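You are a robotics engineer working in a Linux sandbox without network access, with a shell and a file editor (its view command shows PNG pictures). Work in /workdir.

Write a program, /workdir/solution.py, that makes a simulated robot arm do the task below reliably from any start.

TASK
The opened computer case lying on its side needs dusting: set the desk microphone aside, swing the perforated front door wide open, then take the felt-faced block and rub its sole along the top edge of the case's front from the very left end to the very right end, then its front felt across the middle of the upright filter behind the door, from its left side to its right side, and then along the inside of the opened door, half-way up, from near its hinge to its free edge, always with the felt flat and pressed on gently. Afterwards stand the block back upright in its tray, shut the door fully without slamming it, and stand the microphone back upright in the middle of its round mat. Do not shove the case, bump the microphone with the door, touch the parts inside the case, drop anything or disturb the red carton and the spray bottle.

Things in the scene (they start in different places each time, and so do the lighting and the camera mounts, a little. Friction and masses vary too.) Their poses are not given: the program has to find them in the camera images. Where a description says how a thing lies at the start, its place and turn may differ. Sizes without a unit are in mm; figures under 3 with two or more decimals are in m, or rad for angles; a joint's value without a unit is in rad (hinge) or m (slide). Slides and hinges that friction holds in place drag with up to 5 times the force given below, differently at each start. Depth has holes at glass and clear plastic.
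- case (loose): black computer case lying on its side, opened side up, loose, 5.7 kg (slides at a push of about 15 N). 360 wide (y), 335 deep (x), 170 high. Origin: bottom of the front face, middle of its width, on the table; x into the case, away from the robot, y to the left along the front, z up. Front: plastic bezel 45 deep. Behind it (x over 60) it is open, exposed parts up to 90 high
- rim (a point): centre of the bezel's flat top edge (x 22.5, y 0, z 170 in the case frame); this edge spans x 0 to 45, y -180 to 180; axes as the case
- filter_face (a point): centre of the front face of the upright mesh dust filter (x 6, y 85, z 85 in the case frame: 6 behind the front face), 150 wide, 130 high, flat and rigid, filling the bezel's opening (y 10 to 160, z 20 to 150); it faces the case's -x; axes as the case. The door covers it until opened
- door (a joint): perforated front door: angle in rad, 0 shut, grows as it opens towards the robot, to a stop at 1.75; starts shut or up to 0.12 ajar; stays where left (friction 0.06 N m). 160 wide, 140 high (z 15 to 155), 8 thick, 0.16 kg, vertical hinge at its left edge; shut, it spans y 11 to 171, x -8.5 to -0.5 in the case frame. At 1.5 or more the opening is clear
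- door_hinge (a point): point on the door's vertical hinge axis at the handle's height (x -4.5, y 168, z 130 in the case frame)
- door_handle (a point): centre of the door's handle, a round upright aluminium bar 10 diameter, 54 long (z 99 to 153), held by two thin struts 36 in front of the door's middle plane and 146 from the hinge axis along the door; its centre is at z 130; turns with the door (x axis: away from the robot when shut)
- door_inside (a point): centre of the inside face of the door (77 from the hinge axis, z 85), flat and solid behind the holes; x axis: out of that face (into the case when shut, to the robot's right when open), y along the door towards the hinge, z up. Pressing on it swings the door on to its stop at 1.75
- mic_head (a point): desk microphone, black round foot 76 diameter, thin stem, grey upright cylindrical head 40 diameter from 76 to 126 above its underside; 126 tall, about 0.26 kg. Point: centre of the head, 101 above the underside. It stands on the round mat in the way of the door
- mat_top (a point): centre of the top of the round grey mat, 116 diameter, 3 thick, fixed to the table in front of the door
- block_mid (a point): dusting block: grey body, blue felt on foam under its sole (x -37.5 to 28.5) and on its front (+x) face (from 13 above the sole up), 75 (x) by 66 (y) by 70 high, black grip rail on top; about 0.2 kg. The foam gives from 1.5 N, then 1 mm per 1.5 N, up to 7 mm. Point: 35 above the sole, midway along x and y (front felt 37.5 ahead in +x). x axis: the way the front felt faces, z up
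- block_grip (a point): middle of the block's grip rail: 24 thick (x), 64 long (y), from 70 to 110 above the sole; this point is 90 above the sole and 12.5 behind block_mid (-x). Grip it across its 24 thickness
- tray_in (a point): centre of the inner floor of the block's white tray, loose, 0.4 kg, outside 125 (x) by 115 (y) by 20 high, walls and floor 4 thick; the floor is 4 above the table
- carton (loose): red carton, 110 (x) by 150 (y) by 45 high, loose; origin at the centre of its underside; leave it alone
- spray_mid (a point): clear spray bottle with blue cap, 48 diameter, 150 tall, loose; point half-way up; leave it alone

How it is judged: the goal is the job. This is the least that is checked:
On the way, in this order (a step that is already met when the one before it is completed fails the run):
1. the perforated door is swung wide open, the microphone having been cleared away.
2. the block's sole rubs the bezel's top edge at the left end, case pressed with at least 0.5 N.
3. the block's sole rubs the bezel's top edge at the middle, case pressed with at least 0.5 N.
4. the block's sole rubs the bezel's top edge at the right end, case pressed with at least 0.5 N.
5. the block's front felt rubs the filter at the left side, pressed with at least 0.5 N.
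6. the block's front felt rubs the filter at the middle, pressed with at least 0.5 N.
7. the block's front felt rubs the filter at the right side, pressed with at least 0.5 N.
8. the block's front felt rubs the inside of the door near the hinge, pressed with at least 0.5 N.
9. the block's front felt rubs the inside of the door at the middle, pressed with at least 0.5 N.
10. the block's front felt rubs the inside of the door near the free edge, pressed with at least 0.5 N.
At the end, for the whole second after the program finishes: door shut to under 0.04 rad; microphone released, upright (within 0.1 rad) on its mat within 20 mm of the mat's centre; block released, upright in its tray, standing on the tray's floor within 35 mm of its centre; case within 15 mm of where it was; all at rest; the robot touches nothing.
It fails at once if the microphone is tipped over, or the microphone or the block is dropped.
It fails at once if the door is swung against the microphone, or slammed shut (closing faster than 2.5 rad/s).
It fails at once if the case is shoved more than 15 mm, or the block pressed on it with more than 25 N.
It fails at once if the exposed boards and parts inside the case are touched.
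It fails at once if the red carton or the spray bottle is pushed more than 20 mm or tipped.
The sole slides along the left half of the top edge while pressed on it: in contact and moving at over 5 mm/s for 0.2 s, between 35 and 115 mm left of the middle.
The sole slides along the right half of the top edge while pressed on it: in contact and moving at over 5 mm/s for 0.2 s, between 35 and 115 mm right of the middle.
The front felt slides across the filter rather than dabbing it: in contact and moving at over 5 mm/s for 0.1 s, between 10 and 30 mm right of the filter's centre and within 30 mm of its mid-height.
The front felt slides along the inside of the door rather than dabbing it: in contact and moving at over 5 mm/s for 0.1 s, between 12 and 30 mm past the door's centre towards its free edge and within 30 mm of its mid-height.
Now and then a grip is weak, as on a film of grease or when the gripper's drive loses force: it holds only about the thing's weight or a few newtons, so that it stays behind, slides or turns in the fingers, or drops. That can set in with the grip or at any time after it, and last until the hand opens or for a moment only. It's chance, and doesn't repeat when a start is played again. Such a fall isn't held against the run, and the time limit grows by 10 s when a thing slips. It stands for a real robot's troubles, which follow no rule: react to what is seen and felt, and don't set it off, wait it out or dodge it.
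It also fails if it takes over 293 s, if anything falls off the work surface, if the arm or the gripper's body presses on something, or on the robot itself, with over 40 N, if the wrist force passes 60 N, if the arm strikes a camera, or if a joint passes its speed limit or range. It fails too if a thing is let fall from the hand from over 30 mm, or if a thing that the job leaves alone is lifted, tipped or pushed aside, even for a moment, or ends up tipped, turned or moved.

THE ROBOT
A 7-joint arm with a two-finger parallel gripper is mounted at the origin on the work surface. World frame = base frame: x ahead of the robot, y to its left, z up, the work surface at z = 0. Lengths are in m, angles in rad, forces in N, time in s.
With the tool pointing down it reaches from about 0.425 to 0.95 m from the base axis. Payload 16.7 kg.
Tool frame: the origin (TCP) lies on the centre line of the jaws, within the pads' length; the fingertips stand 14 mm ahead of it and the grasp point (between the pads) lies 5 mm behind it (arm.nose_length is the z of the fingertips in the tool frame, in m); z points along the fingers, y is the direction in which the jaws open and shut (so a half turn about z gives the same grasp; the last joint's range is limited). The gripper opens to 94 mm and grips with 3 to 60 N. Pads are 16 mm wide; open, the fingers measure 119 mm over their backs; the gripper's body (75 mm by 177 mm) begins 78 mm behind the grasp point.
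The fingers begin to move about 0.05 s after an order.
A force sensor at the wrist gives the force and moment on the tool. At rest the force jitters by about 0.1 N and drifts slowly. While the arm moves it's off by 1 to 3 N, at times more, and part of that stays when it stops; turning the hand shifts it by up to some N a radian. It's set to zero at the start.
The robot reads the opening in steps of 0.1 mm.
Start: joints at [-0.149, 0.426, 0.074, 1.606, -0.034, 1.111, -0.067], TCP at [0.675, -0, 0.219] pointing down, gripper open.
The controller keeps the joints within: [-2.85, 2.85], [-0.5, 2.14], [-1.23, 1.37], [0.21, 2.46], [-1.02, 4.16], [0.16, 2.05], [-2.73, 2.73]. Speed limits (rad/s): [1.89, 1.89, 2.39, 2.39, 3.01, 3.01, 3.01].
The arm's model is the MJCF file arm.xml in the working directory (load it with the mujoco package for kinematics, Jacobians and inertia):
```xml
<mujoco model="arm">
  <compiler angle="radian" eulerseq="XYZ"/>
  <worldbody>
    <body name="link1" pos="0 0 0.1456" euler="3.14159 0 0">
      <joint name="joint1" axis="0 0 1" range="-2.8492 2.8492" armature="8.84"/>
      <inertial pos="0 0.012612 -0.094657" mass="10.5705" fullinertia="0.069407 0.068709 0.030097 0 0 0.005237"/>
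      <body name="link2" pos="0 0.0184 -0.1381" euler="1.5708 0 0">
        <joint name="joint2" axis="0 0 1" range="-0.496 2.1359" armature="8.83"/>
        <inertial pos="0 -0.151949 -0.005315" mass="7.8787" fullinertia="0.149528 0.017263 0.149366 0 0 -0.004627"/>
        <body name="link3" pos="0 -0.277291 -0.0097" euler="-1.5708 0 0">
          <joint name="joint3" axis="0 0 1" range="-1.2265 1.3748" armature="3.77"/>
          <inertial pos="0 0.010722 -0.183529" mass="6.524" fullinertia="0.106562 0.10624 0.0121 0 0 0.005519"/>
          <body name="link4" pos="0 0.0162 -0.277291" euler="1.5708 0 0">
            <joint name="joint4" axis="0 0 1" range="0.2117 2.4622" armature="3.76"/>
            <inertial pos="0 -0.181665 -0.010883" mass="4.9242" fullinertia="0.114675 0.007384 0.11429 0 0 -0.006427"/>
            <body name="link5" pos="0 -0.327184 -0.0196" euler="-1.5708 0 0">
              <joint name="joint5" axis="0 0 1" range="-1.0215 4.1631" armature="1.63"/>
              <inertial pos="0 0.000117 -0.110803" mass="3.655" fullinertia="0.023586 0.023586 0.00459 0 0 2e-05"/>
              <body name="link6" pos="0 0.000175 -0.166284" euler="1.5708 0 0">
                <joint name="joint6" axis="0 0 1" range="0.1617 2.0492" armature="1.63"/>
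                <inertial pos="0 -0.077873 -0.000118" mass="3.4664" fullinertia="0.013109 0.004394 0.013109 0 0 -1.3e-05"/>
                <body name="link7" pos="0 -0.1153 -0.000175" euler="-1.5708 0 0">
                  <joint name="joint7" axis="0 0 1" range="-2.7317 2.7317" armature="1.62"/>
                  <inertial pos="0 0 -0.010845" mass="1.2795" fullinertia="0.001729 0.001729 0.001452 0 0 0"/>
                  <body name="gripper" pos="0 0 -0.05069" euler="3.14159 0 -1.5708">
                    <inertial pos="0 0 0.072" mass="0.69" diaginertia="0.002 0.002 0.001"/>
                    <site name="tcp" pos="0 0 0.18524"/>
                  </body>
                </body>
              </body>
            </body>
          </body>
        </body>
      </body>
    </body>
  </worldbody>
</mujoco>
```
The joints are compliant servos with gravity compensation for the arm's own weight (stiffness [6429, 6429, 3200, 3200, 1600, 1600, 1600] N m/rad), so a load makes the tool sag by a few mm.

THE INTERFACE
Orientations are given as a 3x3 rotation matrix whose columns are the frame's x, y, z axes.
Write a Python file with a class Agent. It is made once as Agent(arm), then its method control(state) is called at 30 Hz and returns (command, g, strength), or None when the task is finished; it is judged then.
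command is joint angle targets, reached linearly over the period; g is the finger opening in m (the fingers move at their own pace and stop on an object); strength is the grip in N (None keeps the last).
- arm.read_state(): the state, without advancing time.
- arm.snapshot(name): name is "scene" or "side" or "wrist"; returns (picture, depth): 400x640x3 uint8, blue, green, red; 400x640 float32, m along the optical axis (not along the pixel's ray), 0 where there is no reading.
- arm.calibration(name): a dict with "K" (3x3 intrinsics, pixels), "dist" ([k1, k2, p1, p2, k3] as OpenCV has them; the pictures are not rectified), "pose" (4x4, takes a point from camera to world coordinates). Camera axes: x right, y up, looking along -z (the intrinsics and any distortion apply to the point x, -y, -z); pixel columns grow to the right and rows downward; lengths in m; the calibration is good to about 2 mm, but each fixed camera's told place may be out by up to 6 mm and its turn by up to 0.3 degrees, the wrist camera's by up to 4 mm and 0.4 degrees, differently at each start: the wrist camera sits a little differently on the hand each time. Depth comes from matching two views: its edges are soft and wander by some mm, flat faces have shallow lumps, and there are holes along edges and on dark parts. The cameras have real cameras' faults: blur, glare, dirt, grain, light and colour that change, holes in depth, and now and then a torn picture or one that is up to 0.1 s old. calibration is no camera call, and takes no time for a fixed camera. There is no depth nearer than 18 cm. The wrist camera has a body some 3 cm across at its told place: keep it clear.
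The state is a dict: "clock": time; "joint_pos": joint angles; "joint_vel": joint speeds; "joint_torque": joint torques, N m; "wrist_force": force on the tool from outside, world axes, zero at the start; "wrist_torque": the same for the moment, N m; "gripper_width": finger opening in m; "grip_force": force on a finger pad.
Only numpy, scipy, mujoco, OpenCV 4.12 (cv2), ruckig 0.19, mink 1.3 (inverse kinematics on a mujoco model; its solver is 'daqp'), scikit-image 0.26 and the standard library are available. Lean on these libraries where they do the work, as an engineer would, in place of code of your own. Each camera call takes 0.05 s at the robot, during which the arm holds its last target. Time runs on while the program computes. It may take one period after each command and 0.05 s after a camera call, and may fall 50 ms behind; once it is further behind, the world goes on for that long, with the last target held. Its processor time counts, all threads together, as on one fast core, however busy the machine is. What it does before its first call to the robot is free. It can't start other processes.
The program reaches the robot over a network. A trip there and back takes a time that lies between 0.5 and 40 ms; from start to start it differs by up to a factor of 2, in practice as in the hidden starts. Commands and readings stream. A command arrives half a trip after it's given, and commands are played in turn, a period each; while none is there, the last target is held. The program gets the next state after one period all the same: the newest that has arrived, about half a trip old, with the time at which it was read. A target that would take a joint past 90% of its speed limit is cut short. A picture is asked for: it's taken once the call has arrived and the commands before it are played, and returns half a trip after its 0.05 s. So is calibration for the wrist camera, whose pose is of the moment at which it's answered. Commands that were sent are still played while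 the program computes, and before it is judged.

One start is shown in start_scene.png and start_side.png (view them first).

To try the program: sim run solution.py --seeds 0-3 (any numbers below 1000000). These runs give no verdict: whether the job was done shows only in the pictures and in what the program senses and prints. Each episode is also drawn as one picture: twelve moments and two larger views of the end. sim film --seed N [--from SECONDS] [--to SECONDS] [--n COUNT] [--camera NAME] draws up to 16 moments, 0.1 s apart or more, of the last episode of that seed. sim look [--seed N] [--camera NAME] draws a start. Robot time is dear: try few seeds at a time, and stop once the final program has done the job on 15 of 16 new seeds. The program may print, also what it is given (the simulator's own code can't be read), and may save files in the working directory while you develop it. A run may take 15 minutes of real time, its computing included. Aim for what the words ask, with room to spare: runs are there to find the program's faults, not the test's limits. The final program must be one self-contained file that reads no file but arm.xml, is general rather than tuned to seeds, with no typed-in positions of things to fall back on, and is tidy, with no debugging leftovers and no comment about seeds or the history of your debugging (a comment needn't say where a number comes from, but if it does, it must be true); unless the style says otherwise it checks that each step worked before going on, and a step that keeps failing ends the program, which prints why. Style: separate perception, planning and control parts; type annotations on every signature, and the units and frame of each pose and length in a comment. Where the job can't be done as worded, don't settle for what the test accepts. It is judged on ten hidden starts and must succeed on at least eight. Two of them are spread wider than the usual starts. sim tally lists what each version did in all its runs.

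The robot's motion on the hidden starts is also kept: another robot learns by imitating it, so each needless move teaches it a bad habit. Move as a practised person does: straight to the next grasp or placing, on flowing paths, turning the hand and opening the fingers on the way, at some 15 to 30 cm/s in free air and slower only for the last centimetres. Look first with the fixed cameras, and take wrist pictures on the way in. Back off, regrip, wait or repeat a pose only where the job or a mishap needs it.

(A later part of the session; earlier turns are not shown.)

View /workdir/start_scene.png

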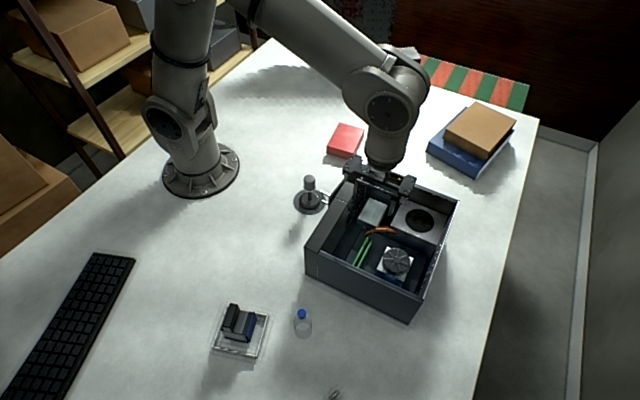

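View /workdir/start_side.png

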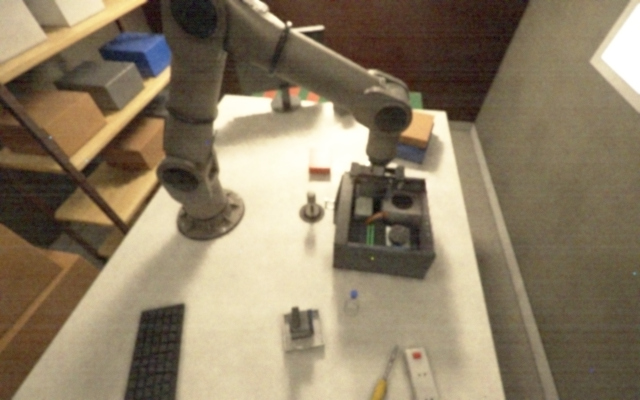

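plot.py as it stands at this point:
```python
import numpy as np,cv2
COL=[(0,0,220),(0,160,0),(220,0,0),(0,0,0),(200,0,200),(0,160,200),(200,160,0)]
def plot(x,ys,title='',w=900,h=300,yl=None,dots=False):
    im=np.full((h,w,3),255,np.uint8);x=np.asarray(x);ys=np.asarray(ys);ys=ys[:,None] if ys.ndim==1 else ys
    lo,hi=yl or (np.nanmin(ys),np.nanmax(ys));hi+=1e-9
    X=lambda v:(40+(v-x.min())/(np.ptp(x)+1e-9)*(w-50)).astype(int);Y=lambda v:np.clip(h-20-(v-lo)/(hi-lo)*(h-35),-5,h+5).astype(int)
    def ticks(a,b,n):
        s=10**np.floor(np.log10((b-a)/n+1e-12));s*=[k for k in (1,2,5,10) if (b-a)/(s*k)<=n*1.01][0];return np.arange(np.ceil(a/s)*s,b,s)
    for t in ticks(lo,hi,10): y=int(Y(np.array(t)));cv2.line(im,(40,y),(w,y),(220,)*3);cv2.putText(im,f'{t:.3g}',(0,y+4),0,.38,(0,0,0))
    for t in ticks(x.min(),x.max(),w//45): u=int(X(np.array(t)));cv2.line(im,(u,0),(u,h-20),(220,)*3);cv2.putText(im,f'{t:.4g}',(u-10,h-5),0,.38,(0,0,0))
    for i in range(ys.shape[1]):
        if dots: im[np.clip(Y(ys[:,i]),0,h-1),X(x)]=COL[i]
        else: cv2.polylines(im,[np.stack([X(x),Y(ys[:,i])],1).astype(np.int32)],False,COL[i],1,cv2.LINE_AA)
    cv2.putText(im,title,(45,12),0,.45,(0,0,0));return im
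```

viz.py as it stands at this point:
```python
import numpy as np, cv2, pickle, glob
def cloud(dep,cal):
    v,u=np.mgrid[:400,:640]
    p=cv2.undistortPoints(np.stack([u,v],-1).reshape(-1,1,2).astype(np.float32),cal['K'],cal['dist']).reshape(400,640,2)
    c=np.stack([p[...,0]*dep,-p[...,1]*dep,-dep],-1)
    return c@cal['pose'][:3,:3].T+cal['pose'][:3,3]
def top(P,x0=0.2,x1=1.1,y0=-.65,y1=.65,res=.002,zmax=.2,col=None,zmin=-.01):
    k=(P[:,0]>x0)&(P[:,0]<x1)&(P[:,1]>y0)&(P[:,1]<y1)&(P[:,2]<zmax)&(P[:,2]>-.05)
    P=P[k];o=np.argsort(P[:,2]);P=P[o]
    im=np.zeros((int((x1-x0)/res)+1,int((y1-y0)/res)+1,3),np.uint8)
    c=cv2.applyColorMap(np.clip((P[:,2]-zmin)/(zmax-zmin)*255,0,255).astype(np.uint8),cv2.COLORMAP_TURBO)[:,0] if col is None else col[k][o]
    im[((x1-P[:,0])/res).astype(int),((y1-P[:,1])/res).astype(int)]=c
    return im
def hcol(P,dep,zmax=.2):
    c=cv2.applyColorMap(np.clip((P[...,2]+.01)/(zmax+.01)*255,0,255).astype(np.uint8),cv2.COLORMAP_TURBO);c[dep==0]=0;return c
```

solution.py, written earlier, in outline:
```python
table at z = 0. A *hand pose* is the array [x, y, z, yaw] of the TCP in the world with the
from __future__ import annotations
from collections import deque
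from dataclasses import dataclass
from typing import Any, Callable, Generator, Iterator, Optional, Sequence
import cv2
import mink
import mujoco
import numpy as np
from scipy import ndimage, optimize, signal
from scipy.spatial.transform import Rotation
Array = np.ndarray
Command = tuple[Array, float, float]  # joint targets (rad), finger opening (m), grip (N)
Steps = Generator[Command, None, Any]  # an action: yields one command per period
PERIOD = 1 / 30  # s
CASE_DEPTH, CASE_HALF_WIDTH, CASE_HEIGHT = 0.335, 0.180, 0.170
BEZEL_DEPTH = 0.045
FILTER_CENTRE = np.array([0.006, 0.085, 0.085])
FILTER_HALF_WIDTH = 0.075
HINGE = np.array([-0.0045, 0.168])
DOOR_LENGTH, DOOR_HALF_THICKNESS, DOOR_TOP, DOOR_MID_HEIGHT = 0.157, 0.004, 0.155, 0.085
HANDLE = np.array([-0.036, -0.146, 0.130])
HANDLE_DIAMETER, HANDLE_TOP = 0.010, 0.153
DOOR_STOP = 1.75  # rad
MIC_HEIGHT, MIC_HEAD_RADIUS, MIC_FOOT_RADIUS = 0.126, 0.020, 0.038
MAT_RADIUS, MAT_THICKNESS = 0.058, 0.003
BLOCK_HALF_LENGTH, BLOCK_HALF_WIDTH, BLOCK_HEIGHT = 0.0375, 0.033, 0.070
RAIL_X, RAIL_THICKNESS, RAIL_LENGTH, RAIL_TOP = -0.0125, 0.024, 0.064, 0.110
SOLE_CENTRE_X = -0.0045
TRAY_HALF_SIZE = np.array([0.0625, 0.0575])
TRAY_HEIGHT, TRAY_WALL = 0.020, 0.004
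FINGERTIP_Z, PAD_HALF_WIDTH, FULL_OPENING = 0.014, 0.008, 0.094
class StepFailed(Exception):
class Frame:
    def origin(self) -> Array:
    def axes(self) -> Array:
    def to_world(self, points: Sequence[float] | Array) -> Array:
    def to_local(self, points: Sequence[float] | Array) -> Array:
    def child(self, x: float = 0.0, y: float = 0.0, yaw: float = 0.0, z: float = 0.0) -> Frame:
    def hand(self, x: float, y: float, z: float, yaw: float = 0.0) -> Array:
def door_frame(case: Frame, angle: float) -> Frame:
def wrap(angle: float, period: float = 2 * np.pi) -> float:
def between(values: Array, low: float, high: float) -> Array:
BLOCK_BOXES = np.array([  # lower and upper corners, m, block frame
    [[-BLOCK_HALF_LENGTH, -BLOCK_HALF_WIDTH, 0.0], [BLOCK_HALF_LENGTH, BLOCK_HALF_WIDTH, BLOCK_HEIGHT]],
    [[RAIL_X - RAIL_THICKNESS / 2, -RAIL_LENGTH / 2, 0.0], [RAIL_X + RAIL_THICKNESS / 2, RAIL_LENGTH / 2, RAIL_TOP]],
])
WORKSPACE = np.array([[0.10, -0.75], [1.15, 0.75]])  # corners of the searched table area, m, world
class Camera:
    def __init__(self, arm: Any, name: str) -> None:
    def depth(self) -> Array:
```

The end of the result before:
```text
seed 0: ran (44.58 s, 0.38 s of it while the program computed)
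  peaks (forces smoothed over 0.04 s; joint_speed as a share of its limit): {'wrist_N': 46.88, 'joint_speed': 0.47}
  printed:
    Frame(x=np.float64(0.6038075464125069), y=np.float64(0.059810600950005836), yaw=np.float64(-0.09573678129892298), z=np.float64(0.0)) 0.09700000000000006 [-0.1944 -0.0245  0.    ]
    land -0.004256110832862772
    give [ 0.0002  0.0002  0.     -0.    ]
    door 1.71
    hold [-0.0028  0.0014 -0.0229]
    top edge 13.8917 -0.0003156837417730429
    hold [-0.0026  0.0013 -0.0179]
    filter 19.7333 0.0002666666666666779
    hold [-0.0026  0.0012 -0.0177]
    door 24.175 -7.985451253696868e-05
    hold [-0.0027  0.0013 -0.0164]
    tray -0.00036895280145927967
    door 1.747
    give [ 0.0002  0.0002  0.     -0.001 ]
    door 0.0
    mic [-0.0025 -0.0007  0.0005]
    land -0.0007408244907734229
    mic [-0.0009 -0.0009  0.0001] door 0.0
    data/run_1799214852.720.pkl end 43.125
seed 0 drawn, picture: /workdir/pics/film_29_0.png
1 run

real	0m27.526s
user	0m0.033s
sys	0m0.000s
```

```bash
cd /workdir; cat > show.py <<'E'
import sys,pickle,glob,numpy as np,cv2
from plot import plot
from solution import Kinematics
f=sys.argv[1] if len(sys.argv)>1 and sys.argv[1]!='-' else sorted(glob.glob('data/run*'))[-1]
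t0,t1=(float(sys.argv[2]),float(sys.argv[3])) if len(sys.argv)>2 else (0,999)
d=pickle.load(open(f,'rb'));L=[l for l in d['log'] if t0<=l[0]['clock']<=t1];k=Kinematics()
t=np.array([l[0]['clock'] for l in L]);g=lambda n:np.array([l[0][n] for l in L]);C=np.array([l[1] for l in L]);M=np.array([k.hand_pose(q) for q in g('joint_pos')])
v=np.r_[0,np.linalg.norm(np.diff(M[:,:3],axis=0),axis=1)/np.maximum(np.diff(t),1e-3)]
W=1900
cv2.imwrite('m.png',np.vstack([plot(t,g('wrist_force'),'F rgb=xyz',W,380,(-12,12)),plot(t,g('wrist_torque'),'T',W,220,(-1.5,1.5)),plot(t,np.c_[M[:,:3],v],'xyz, speed',W,300),plot(t,np.c_[g('gripper_width')*1000,g('grip_force')],'width, grip',W,200),plot(t[1:],(M[1:,:3]-C[:-1,:3])*1000,'err',W,200,(-4,4))]))
p=None
for l in L:
    if l[5]!=p: print(f"{l[0]['clock']:.2f} {l[5]}",end=' | ');p=l[5]
E
python show.py >/dev/null
```

View /workdir/m.png

View /workdir/pics/film_29_0.png

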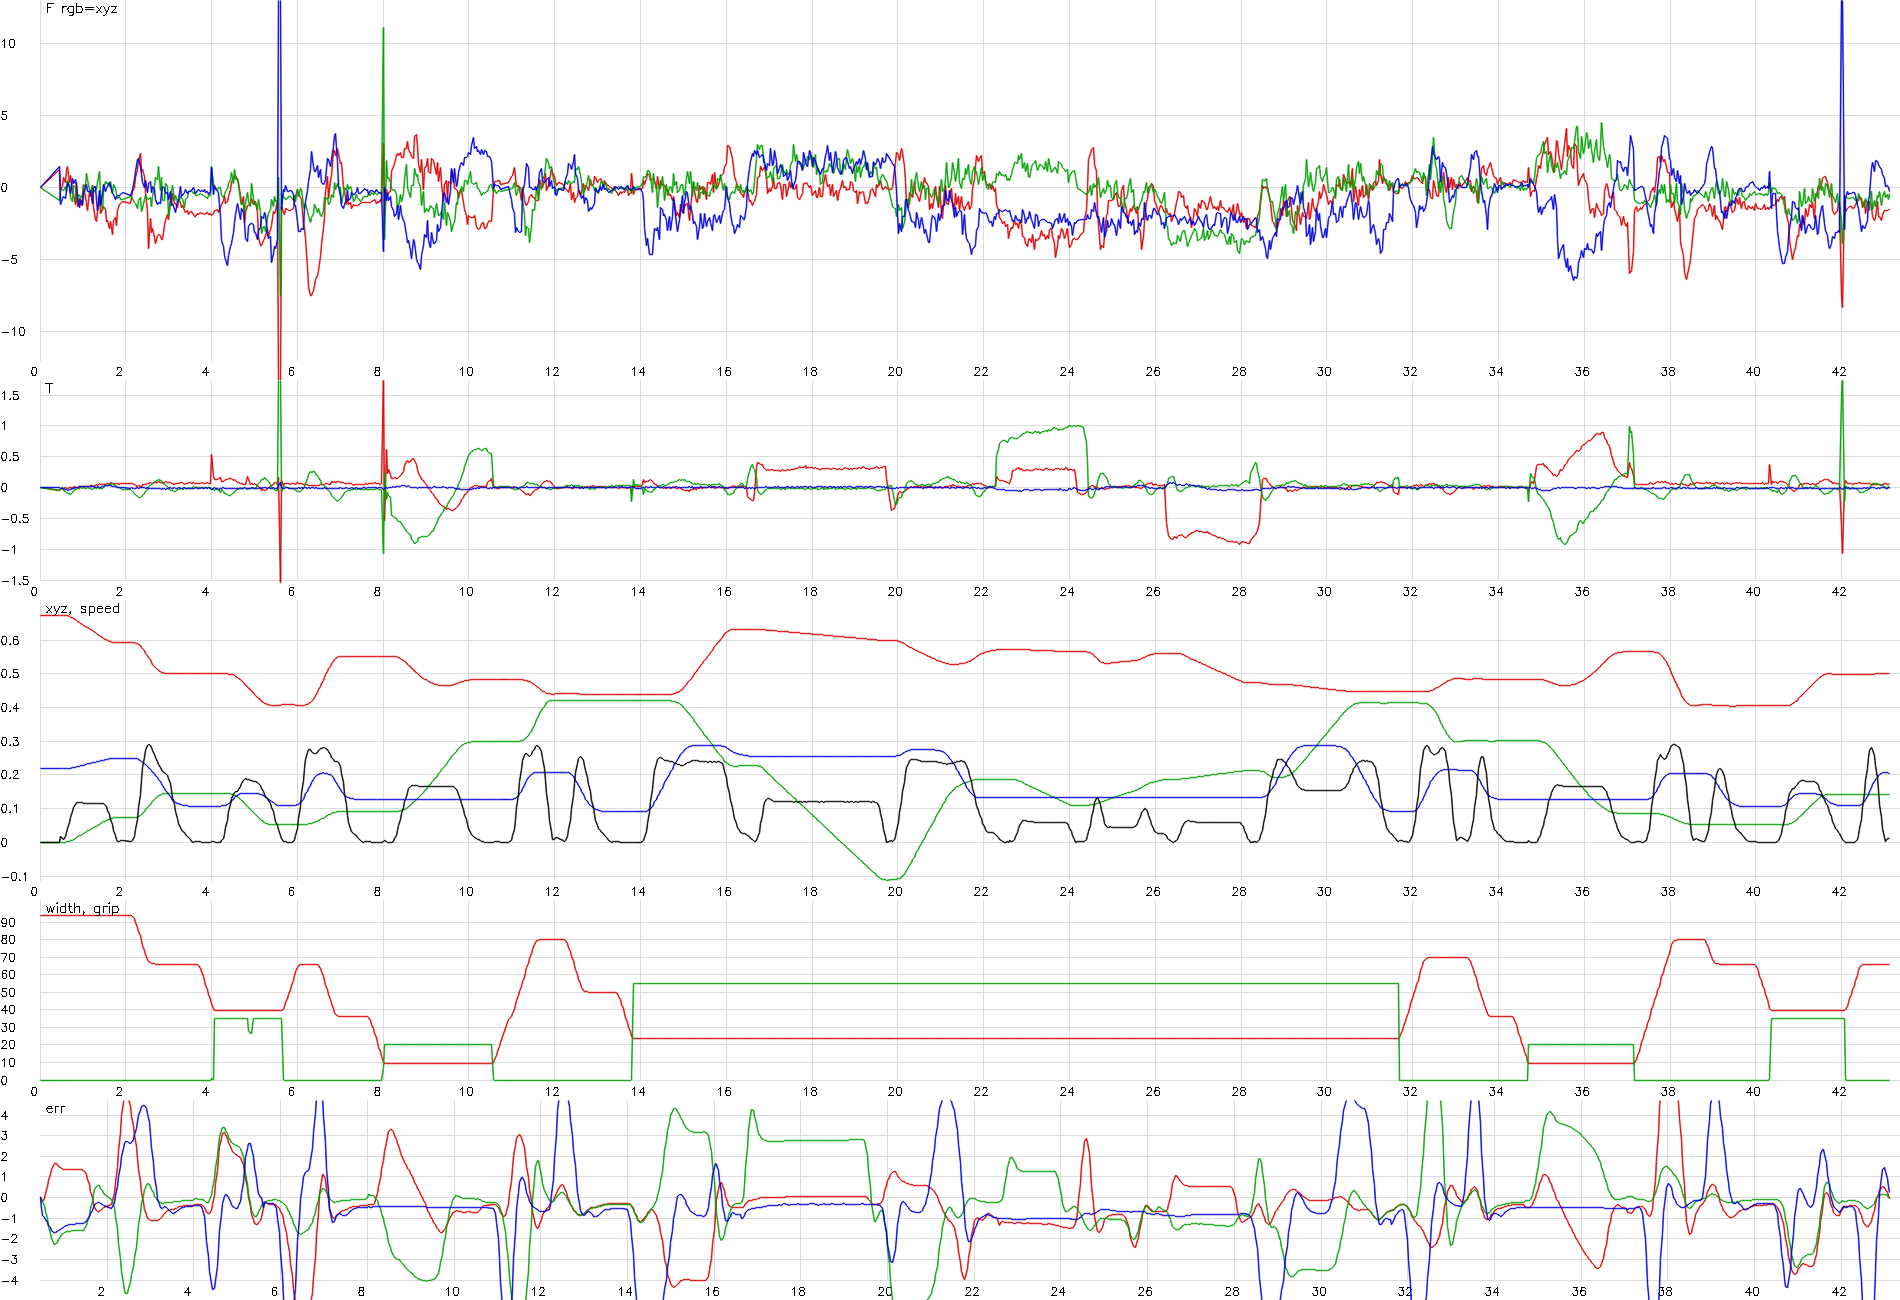

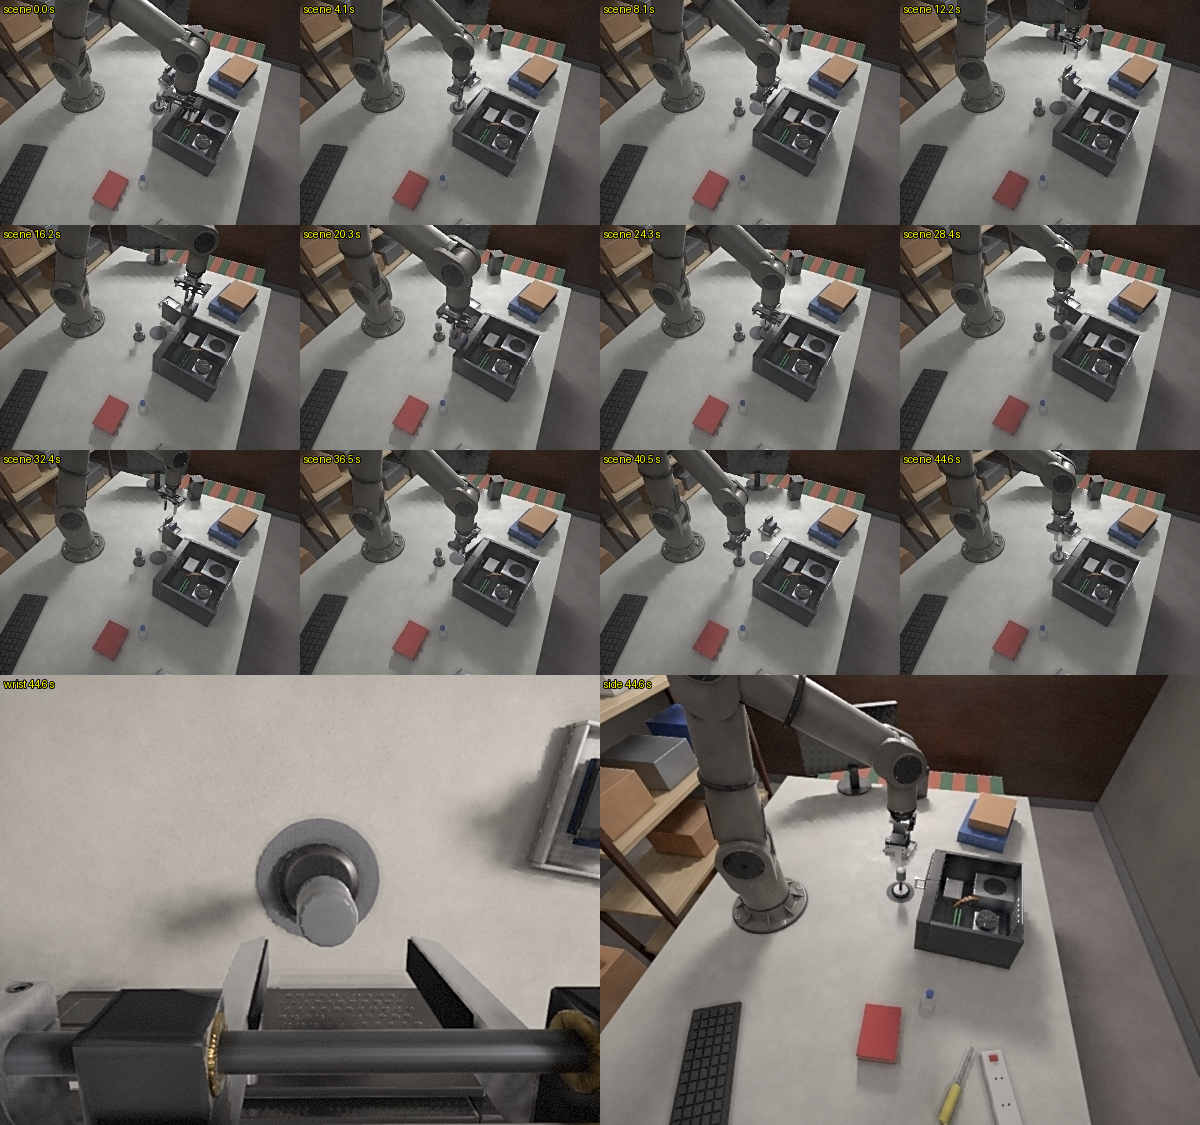

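```bash
cd /workdir; cat > pr.py <<'E'
import sys,pickle,glob,numpy as np
from solution import Kinematics
np.set_printoptions(precision=2,suppress=True,linewidth=200)
f=sys.argv[1] if sys.argv[1]!='-' else sorted(glob.glob('data/run*'))[-1]
d=pickle.load(open(f,'rb'));k=Kinematics();a=list(map(float,sys.argv[2:]))
for t0,t1 in zip(a[::2],a[1::2]):
    for l in d['log']:
        s=l[0]
        if t0<=s['clock']<=t1: print(f"{s['clock']:.2f}",l[1][:3]*1000,k.hand_pose(s['joint_pos'])[:3]*1000,s['wrist_force'],s['wrist_torque'],f"{s['gripper_width']*1000:.1f} {s['grip_force']:.1f}",l[5][4:])
    print()
E
python pr.py - 4.7 5.8 7.9 8.3 36.8 37.25 41.7 42.2; python - <<'E'
import pickle,glob,numpy as np,cv2
from viz import *
d=pickle.load(open(sorted(glob.glob('data/run*'))[-1],'rb'))
W=[s for s in d['snaps'] if s[0]=='wrist'];ims=[]
for n,(im,dep),st in W[2:8]:
    c=cv2.applyColorMap(np.clip((dep-.17)/.15*255,0,255).astype(np.uint8),cv2.COLORMAP_TURBO);c[dep==0]=0;ims.append(np.vstack([im,c]))
cv2.imwrite('m.png',np.vstack([np.hstack(ims[:3]),np.hstack(ims[3:])]))
E
```

View /workdir/m.png

```text
4.70 [471.92 116.59 144.82] [479.3  124.11 144.54] [-1.21 -1.16 -1.46] [ 0.06 -0.01 -0.01] 39.5 35.0 carry/land/step
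4.73 [467.66 112.41 144.95] [474.98 119.86 144.97] [-0.6  -1.1  -1.77] [ 0.05 -0.01 -0.01] 39.5 35.0 carry/land/step
4.77 [463.37 108.22 144.99] [470.53 115.52 145.06] [-2.41 -1.77 -2.4 ] [ 0.05  0.01 -0.01] 39.5 35.0 carry/land/step
4.80 [459.09 104.02 145.  ] [466.04 111.15 144.97] [-1.77 -1.06 -3.52] [ 0.05 -0.   -0.01] 39.5 35.0 carry/land/step
4.83 [454.8   99.82 145.  ] [461.56 106.81 144.82] [-1.24 -0.34 -3.73] [ 0.18 -0.03 -0.01] 39.5 35.0 carry/land/step
4.87 [450.51  95.63 145.  ] [457.12 102.49 144.68] [-1.22 -0.99 -2.7 ] [ 0.13 -0.02 -0.01] 39.6 28.1 carry/land/step
4.90 [446.23  91.43 145.  ] [452.72  98.23 144.59] [-1.01 -1.32 -2.49] [ 0.04 -0.01 -0.02] 39.6 26.7 carry/land/step
4.93 [441.94  87.23 144.99] [448.37  93.99 144.53] [-0.8   0.29 -2.47] [ 0.07 -0.01 -0.01] 39.6 26.4 carry/land/step
4.97 [437.66  83.04 144.95] [444.01  89.75 144.47] [-1.19 -0.79 -2.55] [ 0.06  0.   -0.01] 39.5 35.0 carry/land/step
5.00 [433.4   78.87 144.8 ] [439.7   85.54 144.44] [-0.95 -1.22 -3.12] [ 0.06 -0.01 -0.01] 39.5 35.0 carry/land/step
5.03 [429.23  74.78 144.42] [435.41  81.35 144.39] [-0.96 -1.03 -3.12] [ 0.04 -0.01 -0.01] 39.5 35.0 carry/land/step
5.07 [425.21  70.85 143.67] [431.17  77.18 144.24] [-1.73 -1.5  -3.64] [ 0.03  0.03 -0.01] 39.5 35.0 carry/land/step
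5.10 [421.47  67.18 142.4 ] [427.02  73.09 143.88] [-3.45 -0.86 -2.98] [ 0.01  0.06 -0.01] 39.5 35.0 carry/land/step
5.13 [418.09  63.88 140.52] [423.06  69.15 143.15] [-4.03 -1.72 -2.81] [-0.02  0.09 -0.  ] 39.5 35.0 carry/land/step
5.17 [415.19  61.04 138.03] [419.38  65.48 141.88] [-4.05 -3.22 -2.04] [-0.04  0.14 -0.01] 39.5 35.0 carry/land/step
5.20 [412.82  58.72 135.  ] [416.09  62.18 139.97] [-3.69 -2.68 -2.18] [-0.03  0.14 -0.01] 39.5 35.0 carry/land/step
5.23 [410.99  56.93 131.6 ] [413.28  59.36 137.39] [-3.58 -2.72 -1.73] [-0.05  0.15 -0.01] 39.5 35.0 carry/land/step
5.27 [409.69  55.66 128.03] [411.    57.08 134.23] [-3.35 -3.04 -1.91] [-0.04  0.14 -0.01] 39.5 35.0 carry/land/step
5.30 [408.85  54.83 124.52] [409.26  55.37 130.66] [-2.95 -2.14 -3.19] [-0.01  0.11 -0.01] 39.5 35.0 carry/land/step
5.33 [408.36  54.35 121.25] [408.04  54.2  126.91] [-3.44 -1.82 -3.58] [-0.   0.1 -0. ] 39.5 35.0 carry/land/step
5.37 [408.12  54.12 118.35] [407.27  53.5  123.21] [-2.94 -1.5  -3.37] [ 0.01  0.04 -0.01] 39.5 35.0 carry/land/step
5.40 [408.03  54.03 115.88] [406.87  53.18 119.79] [-2.66 -0.86 -5.23] [ 0.03 -0.01 -0.02] 39.5 35.0 carry/land/step
5.43 [408.    54.   113.81] [406.71  53.12 116.79] [-1.7  -1.31 -4.58] [ 0.05 -0.03 -0.01] 39.5 35.0 carry/land/step
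5.47 [408.    54.   112.06] [406.72  53.2  114.28] [-1.81 -0.61 -4.12] [ 0.08 -0.04 -0.01] 39.5 35.0 carry/land/step
5.50 [408.    54.   110.57] [406.8   53.33 112.23] [-1.64 -0.98 -4.24] [ 0.08 -0.05 -0.02] 39.5 35.0 carry/land/step
5.53 [408.    54.   109.26] [406.89  53.45 110.56] [-1.01 -0.91 -3.64] [ 0.06 -0.05 -0.01] 39.5 35.0 carry/land/step
5.57 [408.    54.   109.26] [407.03  53.62 109.27] [-14.45   0.68  58.86] [0.16 2.85 0.03] 39.5 35.0 carry/release
5.60 [408.    54.   109.26] [407.53  53.74 108.76] [-13.6   -7.52  60.95] [-1.54  2.86  0.08] 39.5 35.0 carry/release
5.63 [408.    54.   109.26] [407.79  53.78 108.97] [-1.35 -0.44 -1.52] [ 0.12 -0.07 -0.  ] 39.5 35.0 carry/release
5.67 [408.    54.   109.26] [407.78  53.82 108.99] [-1.72 -0.72 -0.16] [ 0.03  0.02 -0.01] 40.1 0.1 carry/release
5.70 [408.    54.   109.26] [407.72  53.84 108.98] [-1.87 -0.67 -0.28] [ 0.07  0.01 -0.02] 41.7 0.0 carry/release
5.73 [408.    54.   109.26] [407.68  53.86 108.97] [-1.47 -0.84  0.13] [ 0.06 -0.   -0.01] 44.0 0.0 carry/release
5.77 [408.    54.   109.26] [407.66  53.87 108.96] [-1.54 -0.75 -0.31] [ 0.06  0.   -0.  ] 46.3 0.0 carry/release
5.80 [408.    54.   109.26] [407.65  53.88 108.96] [-1.63 -0.65 -0.29] [ 0.07 -0.01 -0.01] 48.9 0.0 carry/release

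7.90 [552.09  91.07 127.  ] [551.68  90.97 126.52] [-1.06 -0.37 -0.34] [ 0.06 -0.03 -0.  ] 18.8 0.0 swing/grasp
7.93 [552.09  91.07 127.  ] [551.68  90.96 126.52] [-0.81 -0.41 -0.36] [ 0.06 -0.03 -0.01] 16.1 0.0 swing/grasp
7.97 [552.09  91.07 127.  ] [551.68  90.97 126.52] [-1.02 -0.5  -0.33] [ 0.06 -0.03  0.  ] 13.4 0.0 swing/grasp
8.00 [552.09  91.07 127.  ] [551.72  91.05 126.53] [ 3.09 11.11 -4.49] [ 3.   -1.07 -0.02] 10.7 6.9 swing/grasp
8.03 [552.09  91.07 127.  ] [551.76  91.21 126.55] [-1.98 -3.63 -0.  ] [-0.53  0.23 -0.01] 9.5 20.0 swing/grasp
8.07 [552.09  91.07 127.  ] [551.73  91.15 126.54] [-0.12  1.91 -0.93] [ 0.61 -0.2  -0.01] 9.5 20.0 swing/grasp
8.10 [552.08  91.09 127.  ] [551.74  91.17 126.54] [-0.54  0.64 -0.38] [ 0.22 -0.08 -0.01] 9.5 20.0 swing/swing/step
8.13 [552.01  91.12 127.  ] [551.74  91.17 126.54] [-0.34  0.67 -0.88] [ 0.3  -0.13 -0.  ] 9.5 20.0 swing/swing/step
8.17 [551.82  91.21 127.  ] [551.74  91.17 126.54] [-0.29  0.35 -0.62] [ 0.22 -0.17 -0.  ] 9.5 20.0 swing/swing/step
8.20 [551.43  91.39 127.  ] [551.72  91.18 126.55] [ 1.14 -0.05 -1.34] [ 0.14 -0.45  0.  ] 9.5 20.0 swing/swing/step
8.23 [550.76  91.7  127.  ] [551.61  91.23 126.56] [ 1.44 -0.19 -1.61] [ 0.15 -0.47  0.01] 9.5 20.0 swing/swing/step
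8.27 [549.72  92.2  127.  ] [551.28  91.38 126.56] [ 1.66 -0.12 -2.03] [ 0.15 -0.48 -0.  ] 9.5 20.0 swing/swing/step
8.30 [548.26  92.92 127.  ] [550.64  91.68 126.56] [ 2.19 -0.51 -1.84] [ 0.15 -0.51  0.01] 9.5 20.0 swing/swing/step

36.81 [564.43  86.34 127.  ] [563.35  86.49 126.47] [-1.99 -0.04  1.73] [0.24 0.18 0.  ] 9.5 20.0 swing/swing/step
36.84 [564.99  86.13 127.  ] [564.07  86.23 126.47] [-2.13 -0.21  1.84] [0.22 0.18 0.  ] 9.5 20.0 swing/swing/step
36.88 [565.45  85.97 127.  ] [564.61  86.04 126.47] [-2.65 -0.19  1.48] [ 0.21  0.2  -0.  ] 9.5 20.0 swing/swing/step
36.91 [565.84  85.83 127.  ] [565.03  85.89 126.47] [-2.01 -0.    1.09] [ 0.18  0.22 -0.01] 9.5 20.0 swing/swing/step
36.94 [566.16  85.72 127.  ] [565.37  85.77 126.47] [-2.41  0.23  1.4 ] [ 0.19  0.23 -0.01] 9.5 20.0 swing/swing/step
36.98 [566.4   85.64 127.  ] [565.66  85.68 126.47] [-2.7   0.09  1.37] [ 0.17  0.22 -0.02] 9.5 20.0 swing/swing/step
37.01 [566.57  85.58 127.  ] [565.9   85.6  126.47] [-2.4  -0.11  0.86] [ 0.17  0.23 -0.02] 9.5 20.0 swing/swing/step
37.04 [566.69  85.53 127.  ] [565.97  85.56 126.45] [-5.95  0.58  2.48] [ 0.4   0.98 -0.02] 9.5 20.0 swing/swing/step
37.08 [566.69  85.53 127.  ] [565.96  85.56 126.44] [-5.81  0.38  3.62] [ 0.32  0.89 -0.02] 9.5 20.0 swing/release
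37.11 [566.69  85.53 127.  ] [565.96  85.57 126.45] [-5.81  0.23  3.31] [ 0.31  0.91 -0.02] 9.5 20.0 swing/release
37.14 [566.69  85.53 127.  ] [565.93  85.58 126.46] [-4.44 -0.08  2.65] [ 0.2   0.54 -0.02] 9.5 20.0 swing/release
37.17 [566.69  85.53 127.  ] [565.95  85.57 126.47] [-1.63 -0.81 -0.18] [ 0.06 -0.01 -0.01] 10.1 0.0 swing/release
37.21 [566.69  85.53 127.  ] [566.06  85.53 126.48] [-1.3  -1.06 -0.14] [ 0.05 -0.01 -0.01] 11.8 0.0 swing/release
37.24 [566.69  85.53 127.  ] [566.16  85.5  126.49] [-1.69 -1.03 -0.08] [ 0.05 -0.01 -0.01] 14.0 0.0 swing/release

41.73 [499.91 141.97 116.57] [499.86 142.55 119.16] [-0.33 -0.72 -4.22] [ 0.11 -0.07 -0.01] 39.5 35.0 carry/land/step
41.76 [499.91 141.97 114.86] [499.63 142.38 116.66] [-0.42  0.26 -3.88] [ 0.09 -0.07 -0.01] 39.5 35.0 carry/land/step
41.79 [499.91 141.97 113.38] [499.39 142.16 114.61] [-1.62 -0.55 -3.41] [ 0.06 -0.03 -0.01] 39.5 35.0 carry/land/step
41.83 [499.91 141.97 112.09] [499.2  141.97 112.94] [-1.91 -0.87 -3.55] [ 0.08 -0.02 -0.01] 39.5 35.0 carry/land/step
41.86 [499.91 141.97 110.97] [499.09 141.84 111.56] [-1.75 -1.02 -3.15] [ 0.06 -0.02 -0.02] 39.5 35.0 carry/land/step
41.89 [499.91 141.97 110.03] [499.05 141.76 110.39] [-1.65 -0.45 -3.16] [ 0.07 -0.04 -0.01] 39.5 35.0 carry/land/step
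41.92 [499.91 141.97 109.29] [499.05 141.72 109.39] [-0.97 -1.22 -3.01] [ 0.07 -0.04 -0.01] 39.5 35.0 carry/land/step
41.96 [499.91 141.97 108.74] [499.05 141.69 108.56] [-1.35 -1.02 -3.12] [ 0.07 -0.03 -0.  ] 39.5 35.0 carry/land/step
41.99 [499.91 141.97 108.74] [499.17 141.75 108.11] [-7.49 -2.43 35.67] [-0.64  1.46 -0.02] 39.5 35.0 carry/release
42.02 [499.91 141.97 108.74] [499.44 141.81 108.18] [-8.34 -3.87 25.43] [-1.07  1.86 -0.03] 39.5 35.0 carry/release
42.06 [499.91 141.97 108.74] [499.49 141.78 108.3 ] [-0.59 -0.88 -2.89] [ 0.04 -0.23 -0.  ] 39.5 35.0 carry/release
42.09 [499.91 141.97 108.74] [499.48 141.78 108.28] [-1.65 -0.63 -0.79] [ 0.11  0.02 -0.01] 40.2 0.1 carry/release
42.12 [499.91 141.97 108.74] [499.48 141.79 108.27] [-1.46 -0.74 -0.26] [ 0.06  0.   -0.01] 41.7 0.0 carry/release
42.16 [499.91 141.97 108.74] [499.49 141.8  108.29] [-1.39 -0.76 -0.47] [ 0.06 -0.01  0.  ] 44.0 0.0 carry/release
42.19 [499.91 141.97 108.74] [499.51 141.81 108.3 ] [-1.33 -0.75 -0.43] [ 0.06 -0.03 -0.01] 46.3 0.0 carry/release
```

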